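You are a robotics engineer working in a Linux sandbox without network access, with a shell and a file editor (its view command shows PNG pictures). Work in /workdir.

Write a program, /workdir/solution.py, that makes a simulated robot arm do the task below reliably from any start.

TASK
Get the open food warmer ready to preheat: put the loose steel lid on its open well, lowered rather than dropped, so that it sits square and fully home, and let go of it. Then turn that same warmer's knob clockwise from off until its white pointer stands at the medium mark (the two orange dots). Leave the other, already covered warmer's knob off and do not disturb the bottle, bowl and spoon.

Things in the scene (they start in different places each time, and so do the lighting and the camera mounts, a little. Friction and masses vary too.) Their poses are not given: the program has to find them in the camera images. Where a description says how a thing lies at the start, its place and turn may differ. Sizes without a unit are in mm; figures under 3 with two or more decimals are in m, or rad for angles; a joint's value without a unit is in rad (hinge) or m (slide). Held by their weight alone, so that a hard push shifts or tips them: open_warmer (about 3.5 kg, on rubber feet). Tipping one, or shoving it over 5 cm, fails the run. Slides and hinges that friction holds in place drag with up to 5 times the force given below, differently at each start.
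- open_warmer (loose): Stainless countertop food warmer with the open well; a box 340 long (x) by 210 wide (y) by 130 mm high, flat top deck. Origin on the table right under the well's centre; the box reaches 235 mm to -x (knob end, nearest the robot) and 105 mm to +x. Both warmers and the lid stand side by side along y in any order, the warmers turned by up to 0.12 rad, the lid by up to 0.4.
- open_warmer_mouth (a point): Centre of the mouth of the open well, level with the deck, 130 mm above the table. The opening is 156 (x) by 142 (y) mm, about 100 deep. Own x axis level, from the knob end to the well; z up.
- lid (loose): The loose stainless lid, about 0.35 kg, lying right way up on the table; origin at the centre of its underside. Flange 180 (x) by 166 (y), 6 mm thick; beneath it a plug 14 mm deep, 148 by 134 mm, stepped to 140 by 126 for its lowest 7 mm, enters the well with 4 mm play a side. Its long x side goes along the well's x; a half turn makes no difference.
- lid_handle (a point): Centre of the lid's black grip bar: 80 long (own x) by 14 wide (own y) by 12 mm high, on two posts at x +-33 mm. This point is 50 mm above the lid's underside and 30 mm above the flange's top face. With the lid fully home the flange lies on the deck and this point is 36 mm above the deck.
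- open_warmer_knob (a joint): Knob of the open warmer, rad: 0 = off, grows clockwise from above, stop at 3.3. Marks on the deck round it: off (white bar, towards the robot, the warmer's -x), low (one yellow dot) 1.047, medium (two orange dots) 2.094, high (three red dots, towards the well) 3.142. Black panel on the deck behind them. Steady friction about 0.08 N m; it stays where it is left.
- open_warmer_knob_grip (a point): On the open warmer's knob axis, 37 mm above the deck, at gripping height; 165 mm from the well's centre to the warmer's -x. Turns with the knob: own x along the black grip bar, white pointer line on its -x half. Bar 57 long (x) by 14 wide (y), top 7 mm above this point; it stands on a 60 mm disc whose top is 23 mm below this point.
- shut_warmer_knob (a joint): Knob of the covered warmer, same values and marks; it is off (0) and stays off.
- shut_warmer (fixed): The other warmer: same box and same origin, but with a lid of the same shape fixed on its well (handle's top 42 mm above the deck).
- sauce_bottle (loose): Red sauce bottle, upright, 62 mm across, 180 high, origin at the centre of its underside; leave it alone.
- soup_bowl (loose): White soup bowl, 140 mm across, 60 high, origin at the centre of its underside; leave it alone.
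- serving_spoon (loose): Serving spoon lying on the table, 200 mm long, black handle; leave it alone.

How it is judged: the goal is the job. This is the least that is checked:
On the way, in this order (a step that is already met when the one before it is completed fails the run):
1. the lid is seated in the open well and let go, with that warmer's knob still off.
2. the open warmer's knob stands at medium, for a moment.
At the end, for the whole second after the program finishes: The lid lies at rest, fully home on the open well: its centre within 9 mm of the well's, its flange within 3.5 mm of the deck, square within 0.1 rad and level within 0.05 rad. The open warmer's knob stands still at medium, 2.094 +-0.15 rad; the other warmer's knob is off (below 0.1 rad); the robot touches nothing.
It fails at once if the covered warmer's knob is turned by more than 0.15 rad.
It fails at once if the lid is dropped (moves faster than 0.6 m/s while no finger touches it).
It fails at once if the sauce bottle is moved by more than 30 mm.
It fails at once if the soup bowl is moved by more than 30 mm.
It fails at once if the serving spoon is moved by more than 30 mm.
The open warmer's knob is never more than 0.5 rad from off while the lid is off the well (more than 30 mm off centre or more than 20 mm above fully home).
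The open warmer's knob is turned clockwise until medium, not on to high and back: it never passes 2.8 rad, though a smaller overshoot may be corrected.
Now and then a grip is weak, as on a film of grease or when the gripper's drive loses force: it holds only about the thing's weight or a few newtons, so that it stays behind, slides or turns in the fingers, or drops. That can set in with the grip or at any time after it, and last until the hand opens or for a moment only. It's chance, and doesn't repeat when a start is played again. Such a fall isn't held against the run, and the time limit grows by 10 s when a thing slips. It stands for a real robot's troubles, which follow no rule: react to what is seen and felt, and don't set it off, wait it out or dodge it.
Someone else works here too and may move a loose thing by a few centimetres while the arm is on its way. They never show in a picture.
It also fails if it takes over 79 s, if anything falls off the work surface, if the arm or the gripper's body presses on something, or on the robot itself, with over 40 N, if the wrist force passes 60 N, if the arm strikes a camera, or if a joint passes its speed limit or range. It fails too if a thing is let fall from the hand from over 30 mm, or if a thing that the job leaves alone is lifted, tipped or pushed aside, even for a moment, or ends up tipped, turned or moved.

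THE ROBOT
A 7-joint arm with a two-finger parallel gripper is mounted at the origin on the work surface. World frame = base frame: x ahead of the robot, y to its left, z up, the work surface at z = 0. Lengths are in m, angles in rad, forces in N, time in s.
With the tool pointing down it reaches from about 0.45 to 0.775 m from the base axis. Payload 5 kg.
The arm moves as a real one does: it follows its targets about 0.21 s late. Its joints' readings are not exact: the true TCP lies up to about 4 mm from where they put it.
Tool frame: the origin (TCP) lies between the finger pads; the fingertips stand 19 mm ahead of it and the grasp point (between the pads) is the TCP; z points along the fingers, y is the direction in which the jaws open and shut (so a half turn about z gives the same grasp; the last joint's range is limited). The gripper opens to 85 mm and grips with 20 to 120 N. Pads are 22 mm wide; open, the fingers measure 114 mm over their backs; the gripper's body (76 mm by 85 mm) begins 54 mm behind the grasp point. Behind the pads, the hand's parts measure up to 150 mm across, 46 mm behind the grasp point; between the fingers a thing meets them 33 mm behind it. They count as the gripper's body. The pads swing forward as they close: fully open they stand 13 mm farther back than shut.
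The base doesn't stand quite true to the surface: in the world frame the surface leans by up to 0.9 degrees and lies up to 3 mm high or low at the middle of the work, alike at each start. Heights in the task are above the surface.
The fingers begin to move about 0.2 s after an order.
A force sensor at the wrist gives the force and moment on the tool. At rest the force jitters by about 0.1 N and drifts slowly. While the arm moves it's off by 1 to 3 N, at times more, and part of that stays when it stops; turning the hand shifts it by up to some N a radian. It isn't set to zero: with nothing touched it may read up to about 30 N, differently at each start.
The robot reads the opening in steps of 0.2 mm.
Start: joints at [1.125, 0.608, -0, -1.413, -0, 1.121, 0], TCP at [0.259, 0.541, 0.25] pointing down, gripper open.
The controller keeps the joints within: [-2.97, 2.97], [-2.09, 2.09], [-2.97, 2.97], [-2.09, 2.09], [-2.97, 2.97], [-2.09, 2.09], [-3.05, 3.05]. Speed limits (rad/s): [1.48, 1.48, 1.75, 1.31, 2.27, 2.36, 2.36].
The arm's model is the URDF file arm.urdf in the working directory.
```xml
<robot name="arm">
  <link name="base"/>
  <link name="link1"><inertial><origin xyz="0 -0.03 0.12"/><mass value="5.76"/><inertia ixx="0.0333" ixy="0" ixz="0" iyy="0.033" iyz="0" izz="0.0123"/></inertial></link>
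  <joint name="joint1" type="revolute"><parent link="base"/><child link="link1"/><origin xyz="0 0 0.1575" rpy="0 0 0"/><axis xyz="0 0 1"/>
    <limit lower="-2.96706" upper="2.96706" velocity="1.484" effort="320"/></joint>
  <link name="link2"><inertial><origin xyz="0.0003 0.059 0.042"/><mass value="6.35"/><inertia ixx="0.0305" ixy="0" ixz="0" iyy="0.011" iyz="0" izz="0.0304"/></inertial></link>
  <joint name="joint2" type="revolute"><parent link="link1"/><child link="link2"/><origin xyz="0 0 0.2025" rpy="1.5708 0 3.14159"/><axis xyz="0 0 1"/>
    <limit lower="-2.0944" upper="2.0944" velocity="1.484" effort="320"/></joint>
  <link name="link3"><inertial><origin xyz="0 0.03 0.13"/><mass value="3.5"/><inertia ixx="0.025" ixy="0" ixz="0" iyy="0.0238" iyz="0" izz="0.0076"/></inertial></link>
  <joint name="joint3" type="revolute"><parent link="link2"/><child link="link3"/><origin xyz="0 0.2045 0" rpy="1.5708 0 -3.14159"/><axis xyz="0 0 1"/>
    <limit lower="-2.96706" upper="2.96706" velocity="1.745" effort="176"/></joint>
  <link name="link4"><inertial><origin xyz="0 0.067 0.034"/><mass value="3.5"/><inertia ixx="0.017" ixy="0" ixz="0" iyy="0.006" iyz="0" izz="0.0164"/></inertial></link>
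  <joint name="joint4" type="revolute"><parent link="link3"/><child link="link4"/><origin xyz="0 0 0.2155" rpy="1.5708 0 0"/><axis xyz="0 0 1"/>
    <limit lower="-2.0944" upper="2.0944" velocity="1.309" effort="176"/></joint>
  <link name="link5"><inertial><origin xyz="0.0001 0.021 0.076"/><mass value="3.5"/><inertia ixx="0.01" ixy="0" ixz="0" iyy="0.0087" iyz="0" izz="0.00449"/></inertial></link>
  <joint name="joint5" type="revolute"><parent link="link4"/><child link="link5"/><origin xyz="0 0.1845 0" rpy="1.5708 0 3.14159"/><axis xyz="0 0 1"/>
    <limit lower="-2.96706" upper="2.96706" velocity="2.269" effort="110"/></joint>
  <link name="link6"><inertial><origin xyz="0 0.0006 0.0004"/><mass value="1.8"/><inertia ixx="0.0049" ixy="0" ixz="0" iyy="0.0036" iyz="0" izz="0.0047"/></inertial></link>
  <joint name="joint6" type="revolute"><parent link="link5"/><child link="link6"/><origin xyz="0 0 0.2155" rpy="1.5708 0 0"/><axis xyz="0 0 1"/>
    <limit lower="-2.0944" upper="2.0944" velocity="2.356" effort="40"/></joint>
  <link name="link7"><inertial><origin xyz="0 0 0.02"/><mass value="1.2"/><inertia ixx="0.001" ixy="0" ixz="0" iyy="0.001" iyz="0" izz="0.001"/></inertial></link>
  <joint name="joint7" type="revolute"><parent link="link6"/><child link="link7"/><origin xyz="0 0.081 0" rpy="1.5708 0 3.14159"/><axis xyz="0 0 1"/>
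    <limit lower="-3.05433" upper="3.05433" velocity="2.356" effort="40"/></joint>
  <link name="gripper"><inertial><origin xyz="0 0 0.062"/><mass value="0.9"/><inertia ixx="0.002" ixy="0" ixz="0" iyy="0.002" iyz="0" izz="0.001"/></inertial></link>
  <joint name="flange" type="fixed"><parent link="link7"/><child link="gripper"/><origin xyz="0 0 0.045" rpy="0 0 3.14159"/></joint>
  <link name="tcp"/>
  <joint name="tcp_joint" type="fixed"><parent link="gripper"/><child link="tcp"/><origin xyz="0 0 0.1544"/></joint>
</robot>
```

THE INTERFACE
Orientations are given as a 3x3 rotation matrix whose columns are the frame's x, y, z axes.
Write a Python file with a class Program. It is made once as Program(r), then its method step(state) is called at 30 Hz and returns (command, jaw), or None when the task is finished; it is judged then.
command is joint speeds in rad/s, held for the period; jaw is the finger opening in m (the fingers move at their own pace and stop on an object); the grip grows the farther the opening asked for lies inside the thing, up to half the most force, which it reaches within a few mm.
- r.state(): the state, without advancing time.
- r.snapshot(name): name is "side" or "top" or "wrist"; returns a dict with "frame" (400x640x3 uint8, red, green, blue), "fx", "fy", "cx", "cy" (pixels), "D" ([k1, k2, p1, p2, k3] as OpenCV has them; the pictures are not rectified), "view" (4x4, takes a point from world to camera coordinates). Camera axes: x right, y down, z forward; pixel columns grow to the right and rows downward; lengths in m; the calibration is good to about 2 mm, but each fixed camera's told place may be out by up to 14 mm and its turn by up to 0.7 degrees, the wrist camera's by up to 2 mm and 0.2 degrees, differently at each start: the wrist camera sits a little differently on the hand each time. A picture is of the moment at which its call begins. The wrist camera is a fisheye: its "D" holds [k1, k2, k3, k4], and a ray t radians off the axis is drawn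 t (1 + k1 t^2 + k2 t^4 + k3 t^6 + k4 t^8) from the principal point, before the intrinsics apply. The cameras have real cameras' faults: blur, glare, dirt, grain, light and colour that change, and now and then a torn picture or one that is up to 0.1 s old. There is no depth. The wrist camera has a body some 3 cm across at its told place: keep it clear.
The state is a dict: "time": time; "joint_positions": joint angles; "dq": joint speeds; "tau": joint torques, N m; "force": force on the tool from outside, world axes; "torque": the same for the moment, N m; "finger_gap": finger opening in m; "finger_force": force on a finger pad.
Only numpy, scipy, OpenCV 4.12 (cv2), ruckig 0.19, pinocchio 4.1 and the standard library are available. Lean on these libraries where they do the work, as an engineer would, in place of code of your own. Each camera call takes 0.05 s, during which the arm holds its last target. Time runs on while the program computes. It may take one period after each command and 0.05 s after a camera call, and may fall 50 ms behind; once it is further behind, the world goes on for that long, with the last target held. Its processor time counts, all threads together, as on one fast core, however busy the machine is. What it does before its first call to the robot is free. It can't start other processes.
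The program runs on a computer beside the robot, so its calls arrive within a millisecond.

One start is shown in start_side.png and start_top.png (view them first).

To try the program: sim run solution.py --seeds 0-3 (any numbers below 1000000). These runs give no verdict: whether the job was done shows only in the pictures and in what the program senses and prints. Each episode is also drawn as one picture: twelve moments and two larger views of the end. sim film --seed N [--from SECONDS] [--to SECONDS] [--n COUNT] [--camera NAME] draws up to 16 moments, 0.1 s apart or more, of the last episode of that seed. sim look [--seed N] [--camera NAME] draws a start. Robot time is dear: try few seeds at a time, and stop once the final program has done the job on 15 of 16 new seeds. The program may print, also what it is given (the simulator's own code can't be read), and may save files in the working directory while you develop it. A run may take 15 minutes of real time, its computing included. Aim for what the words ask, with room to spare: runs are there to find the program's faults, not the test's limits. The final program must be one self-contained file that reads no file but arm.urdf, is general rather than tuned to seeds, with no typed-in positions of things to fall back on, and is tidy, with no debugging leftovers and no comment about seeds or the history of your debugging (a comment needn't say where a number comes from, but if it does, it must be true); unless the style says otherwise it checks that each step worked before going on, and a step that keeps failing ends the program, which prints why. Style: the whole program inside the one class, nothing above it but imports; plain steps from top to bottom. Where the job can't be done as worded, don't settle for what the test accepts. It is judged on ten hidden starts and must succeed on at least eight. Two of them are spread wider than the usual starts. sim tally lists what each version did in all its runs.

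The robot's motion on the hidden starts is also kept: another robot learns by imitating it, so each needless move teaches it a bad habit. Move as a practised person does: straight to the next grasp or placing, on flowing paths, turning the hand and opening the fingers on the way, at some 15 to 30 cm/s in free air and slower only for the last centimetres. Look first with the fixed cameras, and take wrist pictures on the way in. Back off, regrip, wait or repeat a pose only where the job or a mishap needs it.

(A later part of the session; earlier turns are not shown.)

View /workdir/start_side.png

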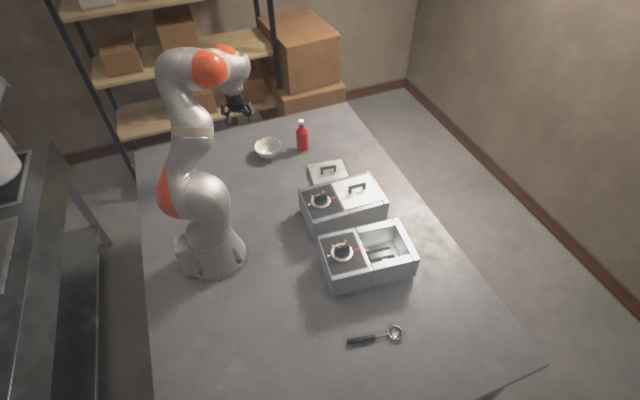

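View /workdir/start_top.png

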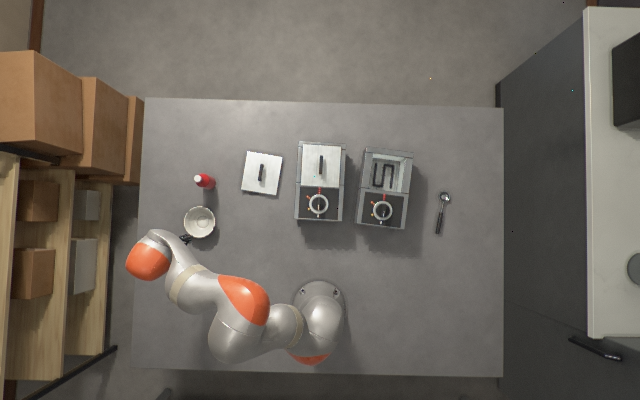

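```bash
cd /workdir; cat > dev/vis.py <<'E'
import cv2
import numpy as np
import pinocchio as pin
class V:
    def __init__(self):
        cv2.setNumThreads(1)
        self.build_models()
#<<
    # ------------------------------------------------------------------ shapes

    def build_models(self):
        """Edge points and solid boxes of the things, in their own frames (written in mm).

        An edge point is: x, y, z, outward normal (x, y), height of the wall below it,
        contrast (+1 brighter outside, -1 darker outside, 0 either).
        """
        def rectangle(x0, x1, y0, y1, z, wall, contrast, pitch=8):
            def along(a, b):
                count = max(1, round((b - a) / pitch))
                return a + (b - a) * (np.arange(count) + 0.5) / count
            rows = [(x, y, z, 0, n, wall, contrast) for y, n in ((y0, -1), (y1, 1)) for x in along(x0, x1)]
            return rows + [(x, y, z, n, 0, wall, contrast) for x, n in ((x0, -1), (x1, 1)) for y in along(y0, y1)]

        def ring(radius, z, wall, contrast):
            return [(-165 + radius * np.cos(a), radius * np.sin(a), z, np.cos(a), np.sin(a), wall, contrast)
                    for a in np.arange(24) * np.pi / 12]

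        def lid(z):
            return rectangle(-89.5, 89.5, -82.5, 82.5, z + 19, 0, 0) + rectangle(-40, 40, -7, 7, z + 55, 10, 1, 4)

        body = (rectangle(-234.5, 104.5, -104.5, 104.5, 129, 0, 0, 10) + rectangle(-233, -93, -85, 85, 130.5, 0, 1)
                + ring(41, 134, 3, -1) + ring(30, 143, 9, 1))
        well = rectangle(-78.5, 78.5, -71.5, 71.5, 129, 0, 0)
        for y in (-40, 0, 40):  # heating element
            well += [row for row in rectangle(-44, 44, y - 4, y + 4, 34, 0, 1, 11) if row[4]]
        unit = [1e-3, 1e-3, 1e-3, 1, 1, 1e-3, 1]
        self.edges = {"lid": np.array(lid(0)) * unit,
                      "open": np.array(body + well) * unit,
                      "shut": np.array(body + lid(116)) * unit}
        knob = [(-193, -12, 130), (-137, 12, 174)]
        solids = {"lid": [[(-90, -83, 14), (90, 83, 20)]],
                  "open": [[(-235, -105, 0), (-78, 105, 130)], [(78, -105, 0), (105, 105, 130)],
                           [(-78, -105, 0), (78, -71, 130)], [(-78, 71, 0), (78, 105, 130)], knob],
                  "shut": [[(-235, -105, 0), (105, 105, 130)], knob]}
        self.solids = {name: np.array(boxes) * 1e-3 for name, boxes in solids.items()}

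    @staticmethod
    def frame(pose):
        """The frame of a pose (x, y, z, yaw, lean about x, lean about y)."""
        lean = pin.exp3(np.array([pose[4], pose[5], 0.0]))
        return pin.SE3(lean @ pin.exp3(np.array([0.0, 0.0, pose[3]])), np.array(pose[:3], float))

    @staticmethod
    def pose_of(frame, near_yaw=0.0):
        """The pose of a frame, with its yaw within half a turn of near_yaw."""
        lean = pin.Quaternion.FromTwoVectors(np.array([0.0, 0.0, 1.0]), frame.rotation[:, 2].copy()).matrix()
        turn = lean.T @ frame.rotation
        yaw = near_yaw + (np.arctan2(turn[1, 0], turn[0, 0]) - near_yaw + np.pi) % (2 * np.pi) - np.pi
        return np.r_[frame.translation, yaw, pin.log3(lean)[:2]]

    # ------------------------------------------------------------------ pictures

    @staticmethod
    def prepare(shot, fisheye):
        """Adds the log brightness and the camera's place to a snapshot."""
        grey = cv2.cvtColor(shot["frame"], cv2.COLOR_RGB2GRAY).astype(np.float32)
        return dict(shot, fisheye=fisheye, eye=np.linalg.inv(shot["view"])[:3, 3],
                    log=cv2.log(cv2.GaussianBlur(grey, (0, 0), 0.8) + 25))

    @staticmethod
    def project(shot, points):
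        """Pixels of world points."""
        x, y, z = np.moveaxis(points @ shot["view"][:3, :3].T + shot["view"][:3, 3], -1, 0)
        k = shot["D"]
        if shot["fisheye"]:
            radius = np.sqrt(x * x + y * y) + 1e-9
            t = np.arctan2(radius, z)
            scale = t * np.polyval([k[3], k[2], k[1], k[0], 1], t * t) / radius
        else:  # the tangential terms stay far below a pixel
            scale = np.polyval([k[4], k[1], k[0], 1], (x * x + y * y) / (z * z)) / z
        return np.stack([x * scale * shot["fx"] + shot["cx"], y * scale * shot["fy"] + shot["cy"]], -1)

    @staticmethod
    def hidden(eye, points, blockers):
        """Which points lie behind boxes; blockers are (frame, boxes, margin)."""
        mask = np.zeros(len(points), bool)
        for frame, boxes, margin in blockers:
            start, ray = frame.actInv(eye), ((points - eye) @ frame.rotation + 1e-12).T
            for low, high in boxes:
                a, b = (low - margin - start)[:, None] / ray, (high + margin - start)[:, None] / ray
                enter, leave = np.minimum(a, b).max(0), np.maximum(a, b).min(0)
                mask |= (enter < leave) & (enter < 1) & (leave > 0)
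        return mask

    def outline(self, shot, name, pose, blockers):
        """The edge points of a thing that the camera can see."""
        frame, edges = self.frame(pose), self.edges[name].copy()
        facing = np.sum((frame.actInv(shot["eye"])[:2] - edges[:, :2]) * edges[:, 3:5], 1) > 0
        edges[:, 2] -= facing * edges[:, 5]
        points = edges[:, :3] @ frame.rotation.T + frame.translation
        pixels = self.project(shot, points)
        inside = np.all((pixels > 8) & (pixels < np.array(shot["log"].shape[::-1]) - 8), 1)
        return edges[inside & ~self.hidden(shot["eye"], points, blockers + [(frame, self.solids[name], -0.002)])]

    def search(self, shot, edges, pose, reach, turns, cell, count=1):
        """Slides and turns edge points in the plane of a pose; returns the best (score, pose) pairs."""
        frame = self.frame(pose)
        spots = (edges[:, 0] + 1j * edges[:, 1]) * np.exp(1j * turns)[:, None] / cell
        normals = (edges[:, 3] + 1j * edges[:, 4]) * np.exp(1j * turns)[:, None]
        cells = np.rint(np.stack([spots.real, spots.imag], -1)).astype(int)
        low, high = cells.min((0, 1)), cells.max((0, 1))
        span = np.ceil(np.array(reach) / cell).astype(int)
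        grid = np.moveaxis(np.indices(high - low + 2 * span + 1), 0, -1) + low - span
        plane = cell * grid @ frame.rotation[:, :2].T + frame.translation
        signed, unsigned = normals * edges[:, 6], normals ** 2 * (edges[:, 6] == 0)
        weights = np.stack([signed.real, signed.imag, unsigned.real, unsigned.imag], -1) / len(edges)
        scores = np.zeros((len(turns), *(2 * span + 1)), np.float32)
        levels = np.rint(edges[:, 2] / 0.034)
        for level in np.unique(levels):
            rows = levels == level
            pixels = self.project(shot, plane + edges[rows, 2].mean() * frame.rotation[:, 2]).astype(np.float32)
            flat = cv2.remap(shot["log"], pixels, None, cv2.INTER_LINEAR, borderMode=cv2.BORDER_REPLICATE)
            gx, gy = cv2.Sobel(flat, -1, 0, 1, scale=0.125), cv2.Sobel(flat, -1, 1, 0, scale=0.125)
            size = np.sqrt(gx * gx + gy * gy + 0.03 ** 2)
            gx, gy = gx / size, gy / size
            field = cv2.merge([gx, gy, gx * gx - gy * gy, 2 * gx * gy])
            for i in range(len(turns)):
                template = np.zeros((*(high - low + 1), 4), np.float32)
                np.add.at(template, tuple((cells[i, rows] - low).T), weights[i, rows])
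                scores[i] += cv2.matchTemplate(field, template, cv2.TM_CCORR)
        best, found = scores.max(0), []
        for _ in range(count):
            i, j = np.unravel_index(best.argmax(), best.shape)
            shift = [(i - span[0]) * cell, (j - span[1]) * cell, 0, turns[scores[:, i, j].argmax()], 0, 0]
            found.append((float(best[i, j]), self.pose_of(frame * self.frame(shift), pose[3])))
            cv2.circle(best, (int(j), int(i)), int(0.05 / cell), -1, -1)
        return found

    def fit(self, shot, edges, guess, spread):
        """Pulls edge points onto the picture's edges, held near the guess by its spread.

        Returns the pose, its information matrix and the share of points that found an edge.
        """
        def pixels_at(pose, points):
            frame = self.frame(pose)
            return self.project(shot, points @ frame.rotation.T + frame.translation)

        pose, points, rows = guess.copy(), edges[:, :3], np.arange(len(edges))
        outward = np.c_[edges[:, 3:5], np.zeros(len(edges))] * 1e-3
        offsets, prior = np.arange(-9, 9.1, 0.5), np.diag(1 / np.square(spread))
        for width in (4, 3, 2, 1.5, 1, 1):
            pixels = pixels_at(pose, points)
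            tangent = pixels_at(pose, points + np.cross(outward, [0, 0, 1])) - pixels
            tangent /= np.linalg.norm(tangent, axis=1, keepdims=True)
            normal = tangent[:, ::-1] * [1, -1]
            line = pixels[:, None] + offsets[:, None] * normal[:, None]
            profile = sum(cv2.remap(shot["log"], (line + side * tangent[:, None]).astype(np.float32), None,
                                    cv2.INTER_CUBIC, borderMode=cv2.BORDER_REPLICATE) for side in (-2, 0, 2)) / 3
            slope = np.gradient(profile, 0.5, axis=1)
            slope = np.where(edges[:, 6:] == 0, np.abs(slope), np.maximum(slope * edges[:, 6:], 0))
            left, middle, right = slope[:, :-2], slope[:, 1:-1], slope[:, 2:]
            strength = (middle > left) * (middle >= right) * middle ** 2 / (middle ** 2 + 0.04 ** 2)
            pick = rows, np.argmax(strength * np.exp(-0.5 * (offsets[1:-1] / (1.5 * width)) ** 2), 1)
            bend = np.maximum((2 * middle - left - right)[pick], 1e-6)
            miss = offsets[1:-1][pick[1]] + 0.25 * np.clip((right - left)[pick] / bend, -1, 1)
            weight = strength[pick] / (1 + (miss / width) ** 2) ** 2
            jacobian = np.stack([np.sum((pixels_at(pose + d, points) - pixels) * normal, 1) / 1e-5
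                                 for d in np.eye(6) * 1e-5], 1)
            information = jacobian.T * weight @ jacobian / self.PIXEL_NOISE ** 2
            pull = jacobian.T @ (weight * miss) / self.PIXEL_NOISE ** 2
            pose += np.linalg.solve(information + prior, pull + prior @ (guess - pose))
        self.last=(miss,weight) #DEV
        return pose, information, np.mean((np.abs(miss) < 1.3) & (strength[pick] > 0.2))
#>>
    PIXEL_NOISE=2.0
def draw(v,shot,items,z=2,gain=1.2):
    im=cv2.convertScaleAbs(cv2.resize(shot['frame'][...,::-1],None,fx=z,fy=z,interpolation=cv2.INTER_CUBIC),alpha=gain)
    for (e,pose),col in zip(items,[(0,255,0),(0,0,255),(255,100,0),(0,255,255)]):
        f=v.frame(pose)
        for p in v.project(shot,e[:,:3]@f.rotation.T+f.translation):
            cv2.circle(im,tuple(np.rint(((p+.5)*z-.5)*16).astype(int).tolist()),14,col,-1,cv2.LINE_AA,4)
    return im
def grid(L,n):
    L=list(L)+[L[0]*0]*(-len(L)%n)
    return np.vstack([np.hstack(L[i:i+n]) for i in range(0,len(L),n)])
E
cat > dev/t1.py <<'E'
import pickle,time
from vis import *
np.set_printoptions(precision=4,suppress=True,linewidth=170)
v=V();L=[]
for i in range(12):
    d=pickle.load(open(f'data/s{i}.pkl','rb')); s=v.prepare(d['top'][0],False); t=time.process_time(); it=[]
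    for n,turns in (('open',np.arange(-.8,.81,.05)),('shut',np.arange(-.8,.81,.05)),('lid',np.arange(-1.57,1.57,.08))):
        f=v.search(s,v.edges[n],np.array([.62,0,0,0,0,0]),(.25,.62),turns,.006,3)
        p,_,q=v.fit(s,v.outline(s,n,f[0][1],[]),f[0][1],[.02,.02,.002,.1,.005,.005])
        print(i,n,np.array([a for a,b in f]).round(2),p[:4],round(q,2)); it.append((v.edges[n],p))
    print(time.process_time()-t); L.append(draw(v,s,it,2,1)[180:580,340:980])
    if i==1: P=dict(zip(('open','shut','lid'),[b for a,b in it]))
cv2.imwrite('pics/t.png',grid(L,3))
log,pics=pickle.load(open('data/fly.pkl','rb'))
m=pin.buildModelFromUrdf('arm.urdf');dd=m.createData();L=[]
for n in ('lid','open','shut'):
  for i,c in enumerate(pics):
    s=v.prepare(c,True);pin.framesForwardKinematics(m,dd,c['st']['joint_positions']);H=dd.oMf[m.getFrameId('tcp')]*pin.SE3(np.diag([1.,-1,-1]),np.zeros(3))
    vel=pin.computeFrameJacobian(m,dd,c['st']['joint_positions'],m.getFrameId('tcp'),pin.LOCAL_WORLD_ALIGNED)@c['st']['dq']
    g=c['st']['finger_gap']/2
    hb=np.array([[(-.012,g,-.019),(.012,g+.016,.03)],[(-.012,-g-.016,-.019),(.012,-g,.03)],[(-.02,g,.014),(.02,.075,.06)],[(-.02,-.075,.014),(.02,-g,.06)],[(-.038,-.045,.06),(.038,.045,.1)]])
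    bl=[(H,hb,.002)]+[(v.frame(P[k]),v.solids[k],.004) for k in P if k!=n]
    e=v.outline(s,n,P[n],bl)
    if len(e)<40: continue
    t=time.process_time()
    sc,p=v.search(s,e,P[n],(.05,.05),np.arange(-.1,.11,.05),.004)[0];t1=time.process_time()
    e=v.outline(s,n,p,bl)
    p,I,q=v.fit(s,e,p,[.02,.02,.01,.1,.01,.01])
    print(n,i,len(e),round(sc,2),round(q,2),(p*1000).round(1),vel[:3].round(2),round(t1-t,3),round(time.process_time()-t1,3))
    if (n,i) in (('lid',5),('lid',10),('open',10),('open',19),('open',23),('shut',33)): L.append(draw(v,s,[(e,p)],2,1.6)[:,200:1200])
cv2.imwrite('pics/s.png',grid(L,2))
E
OPENBLAS_NUM_THREADS=1 python3 dev/t1.py
```

View /workdir/pics/t.png

View /workdir/pics/s.png

```text
0 open [0.8  0.6  0.36] [ 0.5114 -0.3848 -0.0002 -0.1185] 0.95
0 shut [0.82 0.78 0.41] [ 0.6592 -0.1019 -0.0003  0.0292] 0.93
0 lid [0.86 0.82 0.71] [ 0.6794 -0.1089  0.0002  0.0322] 0.75
1.9046376999999999
1 open [0.73 0.64 0.37] [ 0.5987  0.0227 -0.0005  0.1138] 0.88
1 shut [0.85 0.7  0.38] [ 0.5975 -0.2639 -0.0009 -0.016 ] 0.94
1 lid [0.87 0.86 0.59] [0.6049 0.3125 0.     0.0284] 1.0
1.9507759210000004
2 open [0.81 0.6  0.36] [ 0.5961  0.3959  0.0003 -0.1012] 0.92
2 shut [0.83 0.71 0.4 ] [0.6229 0.1203 0.0001 0.1562] 0.95
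2 lid [0.88 0.79 0.77] [ 0.5326 -0.1814  0.0001  0.9493] 1.0
1.8000152360000001
3 open [0.7  0.56 0.36] [ 0.6008 -0.014   0.      0.0229] 0.95
3 shut [0.81 0.61 0.34] [ 0.6239 -0.3007  0.0001 -0.0752] 0.95
3 lid [0.89 0.77 0.77] [ 0.5988  0.2615 -0.      0.0141] 1.0
2.0346763379999997
4 open [0.78 0.59 0.39] [ 0.5841  0.2556 -0.0006 -0.1227] 0.92
4 shut [0.8  0.68 0.41] [ 0.6055 -0.0152 -0.0008  0.0886] 0.94
4 lid [0.89 0.81 0.67] [ 0.5547 -0.3537 -0.     -0.0815] 1.0
1.8967780249999997
5 open [0.73 0.58 0.32] [ 0.6031 -0.3622 -0.0005 -0.056 ] 0.9
5 shut [0.79 0.64 0.34] [ 0.6139  0.1985 -0.0006 -0.3562] 0.94
5 lid [0.89 0.87 0.71] [ 0.6435 -0.1224 -0.0002 -0.3838] 1.0
1.8995222540000007
6 open [0.83 0.61 0.34] [ 0.6067 -0.286  -0.0001 -0.0207] 0.94
6 shut [0.82 0.69 0.38] [ 0.5614  0.3675 -0.0005  0.0252] 0.89
6 lid [0.92 0.82 0.71] [ 0.5936 -0.0249  0.     -0.4567] 1.0
1.8748671550000005
7 open [0.67 0.59 0.36] [ 0.5435 -0.3948 -0.0002 -0.0534] 0.92
7 shut [0.77 0.63 0.35] [ 0.6098 -0.0712 -0.0005  0.0791] 0.95
7 lid [0.9  0.81 0.66] [0.5643 0.2591 0.     1.2597] 1.0
1.790218895999999
8 open [0.81 0.62 0.34] [ 0.5219  0.252  -0.0001  0.0576] 0.95
8 shut [0.84 0.66 0.38] [ 0.4798 -0.3321 -0.0002 -0.2084] 0.94
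8 lid [0.9  0.78 0.67] [ 0.5693 -0.0983  0.0001 -1.4286] 1.0
1.9443880849999982
9 open [0.76 0.56 0.32] [ 0.6901 -0.2127 -0.0001  0.0655] 0.88
9 shut [0.78 0.62 0.35] [ 0.6727  0.0657 -0.0004 -0.1321] 0.94
9 lid [0.83 0.72 0.61] [0.6456 0.3493 0.     0.9666] 1.0
2.0021421130000014
10 open [0.71 0.65 0.35] [ 0.5825 -0.1663 -0.0005 -0.0795] 0.9
10 shut [0.86 0.66 0.4 ] [ 0.7082  0.0631 -0.0006 -0.1753] 0.9
10 lid [0.89 0.8  0.75] [ 0.6265  0.3537  0.     -0.1475] 1.0
1.9743343720000013
11 open [0.75 0.46 0.31] [ 0.5461  0.2713 -0.0002 -0.1151] 0.93
11 shut [0.65 0.63 0.31] [ 0.5473  0.2813 -0.0002 -0.0576] 0.67
11 lid [0.81 0.7  0.67] [ 0.5748 -0.0457 -0.0001  0.4417] 0.99
1.7884466020000005
lid 0 106 0.66 0.7 [617.2 283.8  -1.   27.3  -0.5   0. ] [-0.  0.  0.] 0.026 0.011
lid 1 109 0.64 0.61 [618.1 283.1  -2.5  29.   -0.    0.5] [ 0.06 -0.04 -0.  ] 0.027 0.013
lid 2 123 0.64 0.65 [618.8 281.4  -5.4  25.5   0.3   0.8] [ 0.15 -0.1  -0.  ] 0.027 0.012
lid 3 134 0.72 0.79 [617.7 283.3  -5.   28.6  -0.1   0.2] [ 0.19 -0.13 -0.  ] 0.027 0.014
lid 4 134 0.86 0.88 [616.3 285.   -2.1  25.2  -3.   -0.4] [ 0.2  -0.14 -0.  ] 0.027 0.014
lid 5 134 0.87 0.84 [616.5 286.4   0.4  23.7   0.1   0.3] [ 0.16 -0.11 -0.  ] 0.027 0.013
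lid 6 133 0.9 1.0 [617.  287.1  -0.   20.1  -0.1   3.2] [ 0.08 -0.06 -0.  ] 0.027 0.013
lid 7 126 0.92 1.0 [616.8 287.3  -1.3  21.9  -0.6   3.2] [0. 0. 0.] 0.027 0.013
lid 8 124 0.92 1.0 [616.8 287.3  -1.2  21.8  -0.5   3. ] [-0.    0.   -0.08] 0.026 0.012
lid 9 106 0.9 1.0 [617.4 287.2  -2.5  21.9  -1.    1.3] [-0.   -0.   -0.12] 0.025 0.012
lid 10 104 0.92 1.0 [617.6 287.4  -2.2  21.3  -1.3   0.7] [ 0. -0.  0.] 0.023 0.013
lid 11 106 0.92 1.0 [617.6 287.3  -2.   22.   -1.6   0.7] [ 0.   -0.    0.09] 0.025 0.014
lid 12 112 0.92 1.0 [617.4 287.2  -2.   21.8  -0.5   0.9] [0.   0.   0.13] 0.028 0.014
lid 13 120 0.91 1.0 [617.  287.2  -2.3  22.1   0.3   2.2] [0. 0. 0.] 0.028 0.013
lid 14 120 0.9 1.0 [616.9 287.2  -1.1  19.8  -0.1   1.5] [-0.01 -0.08 -0.  ] 0.029 0.014
lid 15 130 0.87 0.97 [616.8 286.9   0.4  18.    4.8   2. ] [-0.01 -0.18  0.  ] 0.029 0.015
lid 16 134 0.88 0.83 [616.9 286.1   1.2  14.5   4.2   2.3] [-0.01 -0.22  0.  ] 0.02 0.01
lid 17 134 0.79 0.81 [617.2 286.    1.2  13.8   2.7   3. ] [-0.01 -0.18 -0.  ] 0.028 0.015
lid 18 134 0.72 0.67 [617.7 272.3   2.4  17.9   0.4   0.2] [-0.01 -0.07 -0.  ] 0.029 0.014
lid 19 134 0.71 0.87 [617.7 286.8   0.8  15.4  -0.2   1.9] [-0. -0. -0.] 0.028 0.014
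lid 20 134 0.7 0.78 [617.3 286.8   0.5  16.1   0.2   1.8] [-0.07 -0.   -0.02] 0.025 0.011
lid 21 134 0.67 0.66 [616.9 286.7  -0.4  14.1   0.    0.7] [-0.14 -0.   -0.04] 0.025 0.013
lid 22 134 0.64 0.73 [616.7 287.4  -2.3  13.2   1.4   1.2] [-0.13  0.   -0.03] 0.025 0.011
lid 23 130 0.68 0.78 [617.6 286.9  -1.2  12.8   3.8   1.3] [ 0. -0.  0.] 0.024 0.012
lid 24 123 0.67 0.74 [617.4 286.2  -0.9  14.8   4.    1.2] [-0.   -0.07  0.01] 0.025 0.011
lid 25 106 0.69 0.94 [618.5 289.9  -2.5   1.4   0.4  -0.1] [ 0.   -0.16  0.02] 0.025 0.009
lid 26 96 0.68 0.99 [620.4 288.4  -1.    7.7   1.1   1.3] [ 0.   -0.2   0.03] 0.023 0.011
lid 27 88 0.69 0.94 [620.9 289.8  -0.9  16.6   0.9   1.9] [-0.   -0.16  0.02] 0.024 0.011
lid 28 75 0.72 0.96 [620.  290.   -1.1  -7.2   2.    1.2] [ 0.   -0.07  0.01] 0.023 0.011
lid 29 66 0.72 0.91 [618.6 286.7   0.6  -6.7   2.7   0.7] [0. 0. 0.] 0.023 0.01
lid 30 62 0.72 0.94 [619.5 287.1   0.3  -1.7   3.    0.9] [ 0.08 -0.   -0.02] 0.019 0.009
lid 31 55 0.72 0.78 [617.5 286.3   1.2 -18.1   1.3   0.1] [ 0.16 -0.   -0.04] 0.023 0.01
lid 32 54 0.8 0.76 [622.  285.2   2.1  39.5  -0.3   1.8] [ 0.14  0.   -0.03] 0.027 0.009
lid 33 36 0.72 0.94 [618.9 284.1   3.9 -14.9  -1.1   0.7] [ 0.  0. -0.] 0.024 0.009
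open 2 34 0.67 0.91 [605.7 -10.6  -0.9 106.1   0.5   0. ] [ 0.15 -0.1  -0.  ] 0.011 0.008
open 3 87 0.49 0.93 [606.  -10.2  -1.6 100.    2.2   0.6] [ 0.19 -0.13 -0.  ] 0.012 0.01
open 4 110 0.44 0.89 [601.3   0.8   3.7 119.   -1.7   0.8] [ 0.2  -0.14 -0.  ] 0.014 0.012
open 5 141 0.51 0.89 [605.8  -9.8  -0.2 111.3   2.1  -1.2] [ 0.16 -0.11 -0.  ] 0.029 0.014
open 6 155 0.6 0.9 [606.3  -2.    1.7 113.4  -1.7   0.4] [ 0.08 -0.06 -0.  ] 0.03 0.013
open 7 157 0.54 0.92 [605.7  -4.2   0.3 101.6  -4.    3.3] [0. 0. 0.] 0.03 0.013
open 8 153 0.56 0.92 [605.9  -3.5   0.8 104.6  -4.9   2.4] [-0.    0.   -0.08] 0.03 0.013
open 9 139 0.54 0.9 [607.2  -6.5   1.5 108.7   1.2   0.3] [-0.   -0.   -0.12] 0.031 0.014
open 10 137 0.5 0.83 [607.4  -6.2   1.1 110.4  -0.6   1.2] [ 0. -0.  0.] 0.02 0.013
open 11 139 0.55 0.86 [607.4  -6.3   1.2 110.4   0.3   0.4] [ 0.   -0.    0.09] 0.018 0.013
open 12 151 0.59 0.83 [606.4  -2.    1.6 110.9  -2.3   1. ] [0.   0.   0.13] 0.033 0.011
open 13 158 0.54 0.94 [605.8  -3.8   0.6 105.   -5.4   2.6] [0. 0. 0.] 0.032 0.014
open 14 142 0.52 0.89 [605.6  -3.1   0.1 100.1  -2.4   2.5] [-0.01 -0.08 -0.  ] 0.036 0.016
open 15 152 0.76 0.86 [606.2  -2.2   0.9 104.6   1.4  -0.1] [-0.01 -0.18  0.  ] 0.029 0.013
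open 16 146 0.75 0.67 [608.2  -2.6  -0.9 110.7   0.7   0.3] [-0.01 -0.22  0.  ] 0.025 0.014
open 17 151 0.82 0.84 [606.1  -2.    0.2  94.4   0.7  -0.1] [-0.01 -0.18 -0.  ] 0.028 0.014
open 18 156 0.85 0.81 [606.5  -2.3   0.1 100.5   2.    0.1] [-0.01 -0.07 -0.  ] 0.027 0.013
open 19 157 0.85 0.9 [607.2  -2.6  -2.5  93.3   7.8   2.4] [-0. -0. -0.] 0.028 0.014
open 20 158 0.85 0.89 [607.1  -2.6  -2.8  94.4   8.1   3.3] [-0.07 -0.   -0.02] 0.027 0.013
open 21 211 0.85 0.86 [606.4  -2.3  -1.4 110.3  -2.3   3.2] [-0.14 -0.   -0.04] 0.03 0.016
open 22 210 0.85 0.83 [606.6  -2.4  -0.7 106.1  -3.2   4.6] [-0.13  0.   -0.03] 0.032 0.015
open 23 221 0.87 0.87 [607.8  -2.3  -0.  106.8  -2.7   2.9] [ 0. -0.  0.] 0.031 0.017
open 24 224 0.87 0.84 [608.   -3.   -0.2 102.1  -3.1   2.5] [-0.   -0.07  0.01] 0.034 0.017
open 25 230 0.82 0.68 [608.2  -3.5  -0.4  92.   -2.2   2.4] [ 0.   -0.16  0.02] 0.034 0.018
open 26 249 0.75 0.76 [608.1  -3.9   0.   88.5  -2.3   7.6] [ 0.   -0.2   0.03] 0.039 0.018
open 27 268 0.7 0.75 [609.6  -3.3   0.8  83.6  -1.    2.5] [-0.   -0.16  0.02] 0.041 0.019
open 28 298 0.68 0.8 [610.1  -1.1  -0.7  83.3   3.8   3.2] [ 0.   -0.07  0.01] 0.04 0.019
open 29 306 0.67 0.82 [608.4  -0.7  -1.   92.9   0.8  11. ] [0. 0. 0.] 0.04 0.02
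open 30 304 0.66 0.79 [609.6   0.9  -2.4  86.3   5.6   6.2] [ 0.08 -0.   -0.02] 0.04 0.02
open 31 283 0.67 0.87 [609.2   0.7  -1.2  82.6   6.2   2.2] [ 0.16 -0.   -0.04] 0.04 0.019
open 32 237 0.69 0.85 [607.8  -1.6   1.2  92.8   1.2   9.3] [ 0.14  0.   -0.03] 0.039 0.018
open 33 206 0.68 0.9 [608.4  -3.    2.6  89.9  -1.6   7.8] [ 0.  0. -0.] 0.04 0.016
shut 0 114 0.1 0.86 [ 614.7 -304.    -2.2  -96.2   -0.2   -0.4] [-0.  0.  0.] 0.026 0.011
shut 1 111 0.13 0.46 [ 603.6 -221.3    5.4  -53.9   -0.4    0.3] [ 0.06 -0.04 -0.  ] 0.027 0.012
shut 2 119 0.21 0.66 [ 614.3 -226.3   10.7   -3.9    2.2    1.8] [ 0.15 -0.1  -0.  ] 0.028 0.013
shut 3 159 0.29 0.92 [ 605.4 -294.4   -0.6  -25.3   -3.     0.5] [ 0.19 -0.13 -0.  ] 0.03 0.014
shut 4 186 0.34 0.85 [ 603.5 -288.9    0.5  -29.5   -2.1    1.6] [ 0.2  -0.14 -0.  ] 0.033 0.015
shut 5 240 0.52 0.88 [ 603.  -290.9   -0.8   -8.7   -0.8    4.3] [ 0.16 -0.11 -0.  ] 0.033 0.018
shut 6 266 0.53 0.86 [ 602.9 -289.8    0.   -18.9   -1.8    6.2] [ 0.08 -0.06 -0.  ] 0.035 0.019
shut 7 274 0.52 0.89 [ 603.5 -289.1    0.9  -16.7   -4.6    7.9] [0. 0. 0.] 0.036 0.018
shut 8 280 0.5 0.88 [ 603.1 -289.1    0.2  -16.8   -2.1    7.5] [-0.    0.   -0.08] 0.036 0.019
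shut 9 286 0.4 0.83 [ 604.  -287.5    1.   -14.4   -5.     5. ] [-0.   -0.   -0.12] 0.04 0.02
shut 10 228 0.42 0.79 [ 605.6 -281.6    1.9    4.9   -0.7    3.5] [ 0. -0.  0.] 0.041 0.02
shut 11 258 0.43 0.78 [ 604.9 -283.9    1.2   -5.5   -0.5    4.1] [ 0.   -0.    0.09] 0.042 0.016
shut 12 286 0.45 0.88 [ 603.6 -287.2    0.5  -18.1   -1.     5.3] [0.   0.   0.13] 0.035 0.022
shut 13 274 0.55 0.87 [ 603.7 -289.3    1.4  -14.5   -7.3    8.3] [0. 0. 0.] 0.038 0.017
shut 14 271 0.55 0.86 [ 603.6 -288.9    1.4  -13.    -6.8    7.3] [-0.01 -0.08 -0.  ] 0.034 0.021
shut 15 261 0.63 0.91 [ 604.  -287.8    1.7  -18.7   -8.4    5.5] [-0.01 -0.18  0.  ] 0.038 0.02
shut 16 249 0.69 0.89 [ 604.2 -287.5    1.4  -21.6   -5.     2.7] [-0.01 -0.22  0.  ] 0.037 0.015
shut 17 216 0.7 0.84 [ 604.  -288.1    0.3  -23.8   -1.9    4.6] [-0.01 -0.18 -0.  ] 0.029 0.015
shut 18 200 0.74 0.88 [ 604.2 -289.    -0.2  -24.2   -1.     5.7] [-0.01 -0.07 -0.  ] 0.03 0.015
shut 19 197 0.75 0.94 [ 604.1 -289.3   -0.3  -23.6   -1.     6.2] [-0. -0. -0.] 0.03 0.013
shut 20 207 0.72 0.91 [ 603.7 -289.5   -0.6  -21.7   -1.4    5.9] [-0.07 -0.   -0.02] 0.029 0.016
shut 21 251 0.71 0.86 [ 603.2 -290.4   -1.4  -18.7   -2.1    6.7] [-0.14 -0.   -0.04] 0.034 0.017
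shut 22 295 0.69 0.81 [ 603.6 -291.8   -2.6  -17.5   -2.9   10. ] [-0.13  0.   -0.03] 0.038 0.02
shut 23 302 0.68 0.86 [ 603.8 -290.5   -1.9  -25.4    0.4   14.9] [ 0. -0.  0.] 0.037 0.018
shut 24 307 0.71 0.87 [ 603.6 -290.9   -2.   -25.9    0.9   14.9] [-0.   -0.07  0.01] 0.041 0.02
shut 25 283 0.78 0.82 [ 604.1 -290.9   -1.9  -27.6    2.5   13.1] [ 0.   -0.16  0.02] 0.04 0.021
shut 26 246 0.81 0.79 [ 605.9 -292.3   -3.5  -24.4   -2.2    4.6] [ 0.   -0.2   0.03] 0.033 0.017
shut 27 236 0.8 0.65 [ 606.9 -291.    -1.4  -30.8    1.6    1. ] [-0.   -0.16  0.02] 0.032 0.015
shut 28 236 0.91 0.84 [ 605.9 -290.4   -2.7  -32.    -2.3   10.3] [ 0.   -0.07  0.01] 0.032 0.015
shut 29 238 0.93 0.86 [ 605.7 -289.5   -2.7  -30.4    1.5   11.6] [0. 0. 0.] 0.03 0.016
shut 30 238 0.94 0.89 [ 605.8 -289.7   -3.   -29.7   -1.3   11.5] [ 0.08 -0.   -0.02] 0.032 0.017
shut 31 237 0.86 0.8 [ 605.5 -289.8   -2.2  -31.    -4.2    4.7] [ 0.16 -0.   -0.04] 0.034 0.017
shut 32 166 0.82 0.79 [ 607.3 -289.9   -3.   -33.6   -3.8    5.5] [ 0.14  0.   -0.03] 0.029 0.017
shut 33 125 0.83 0.88 [ 606.1 -289.5   -2.8  -35.3   -2.3    4. ] [ 0.  0. -0.] 0.025 0.01
```

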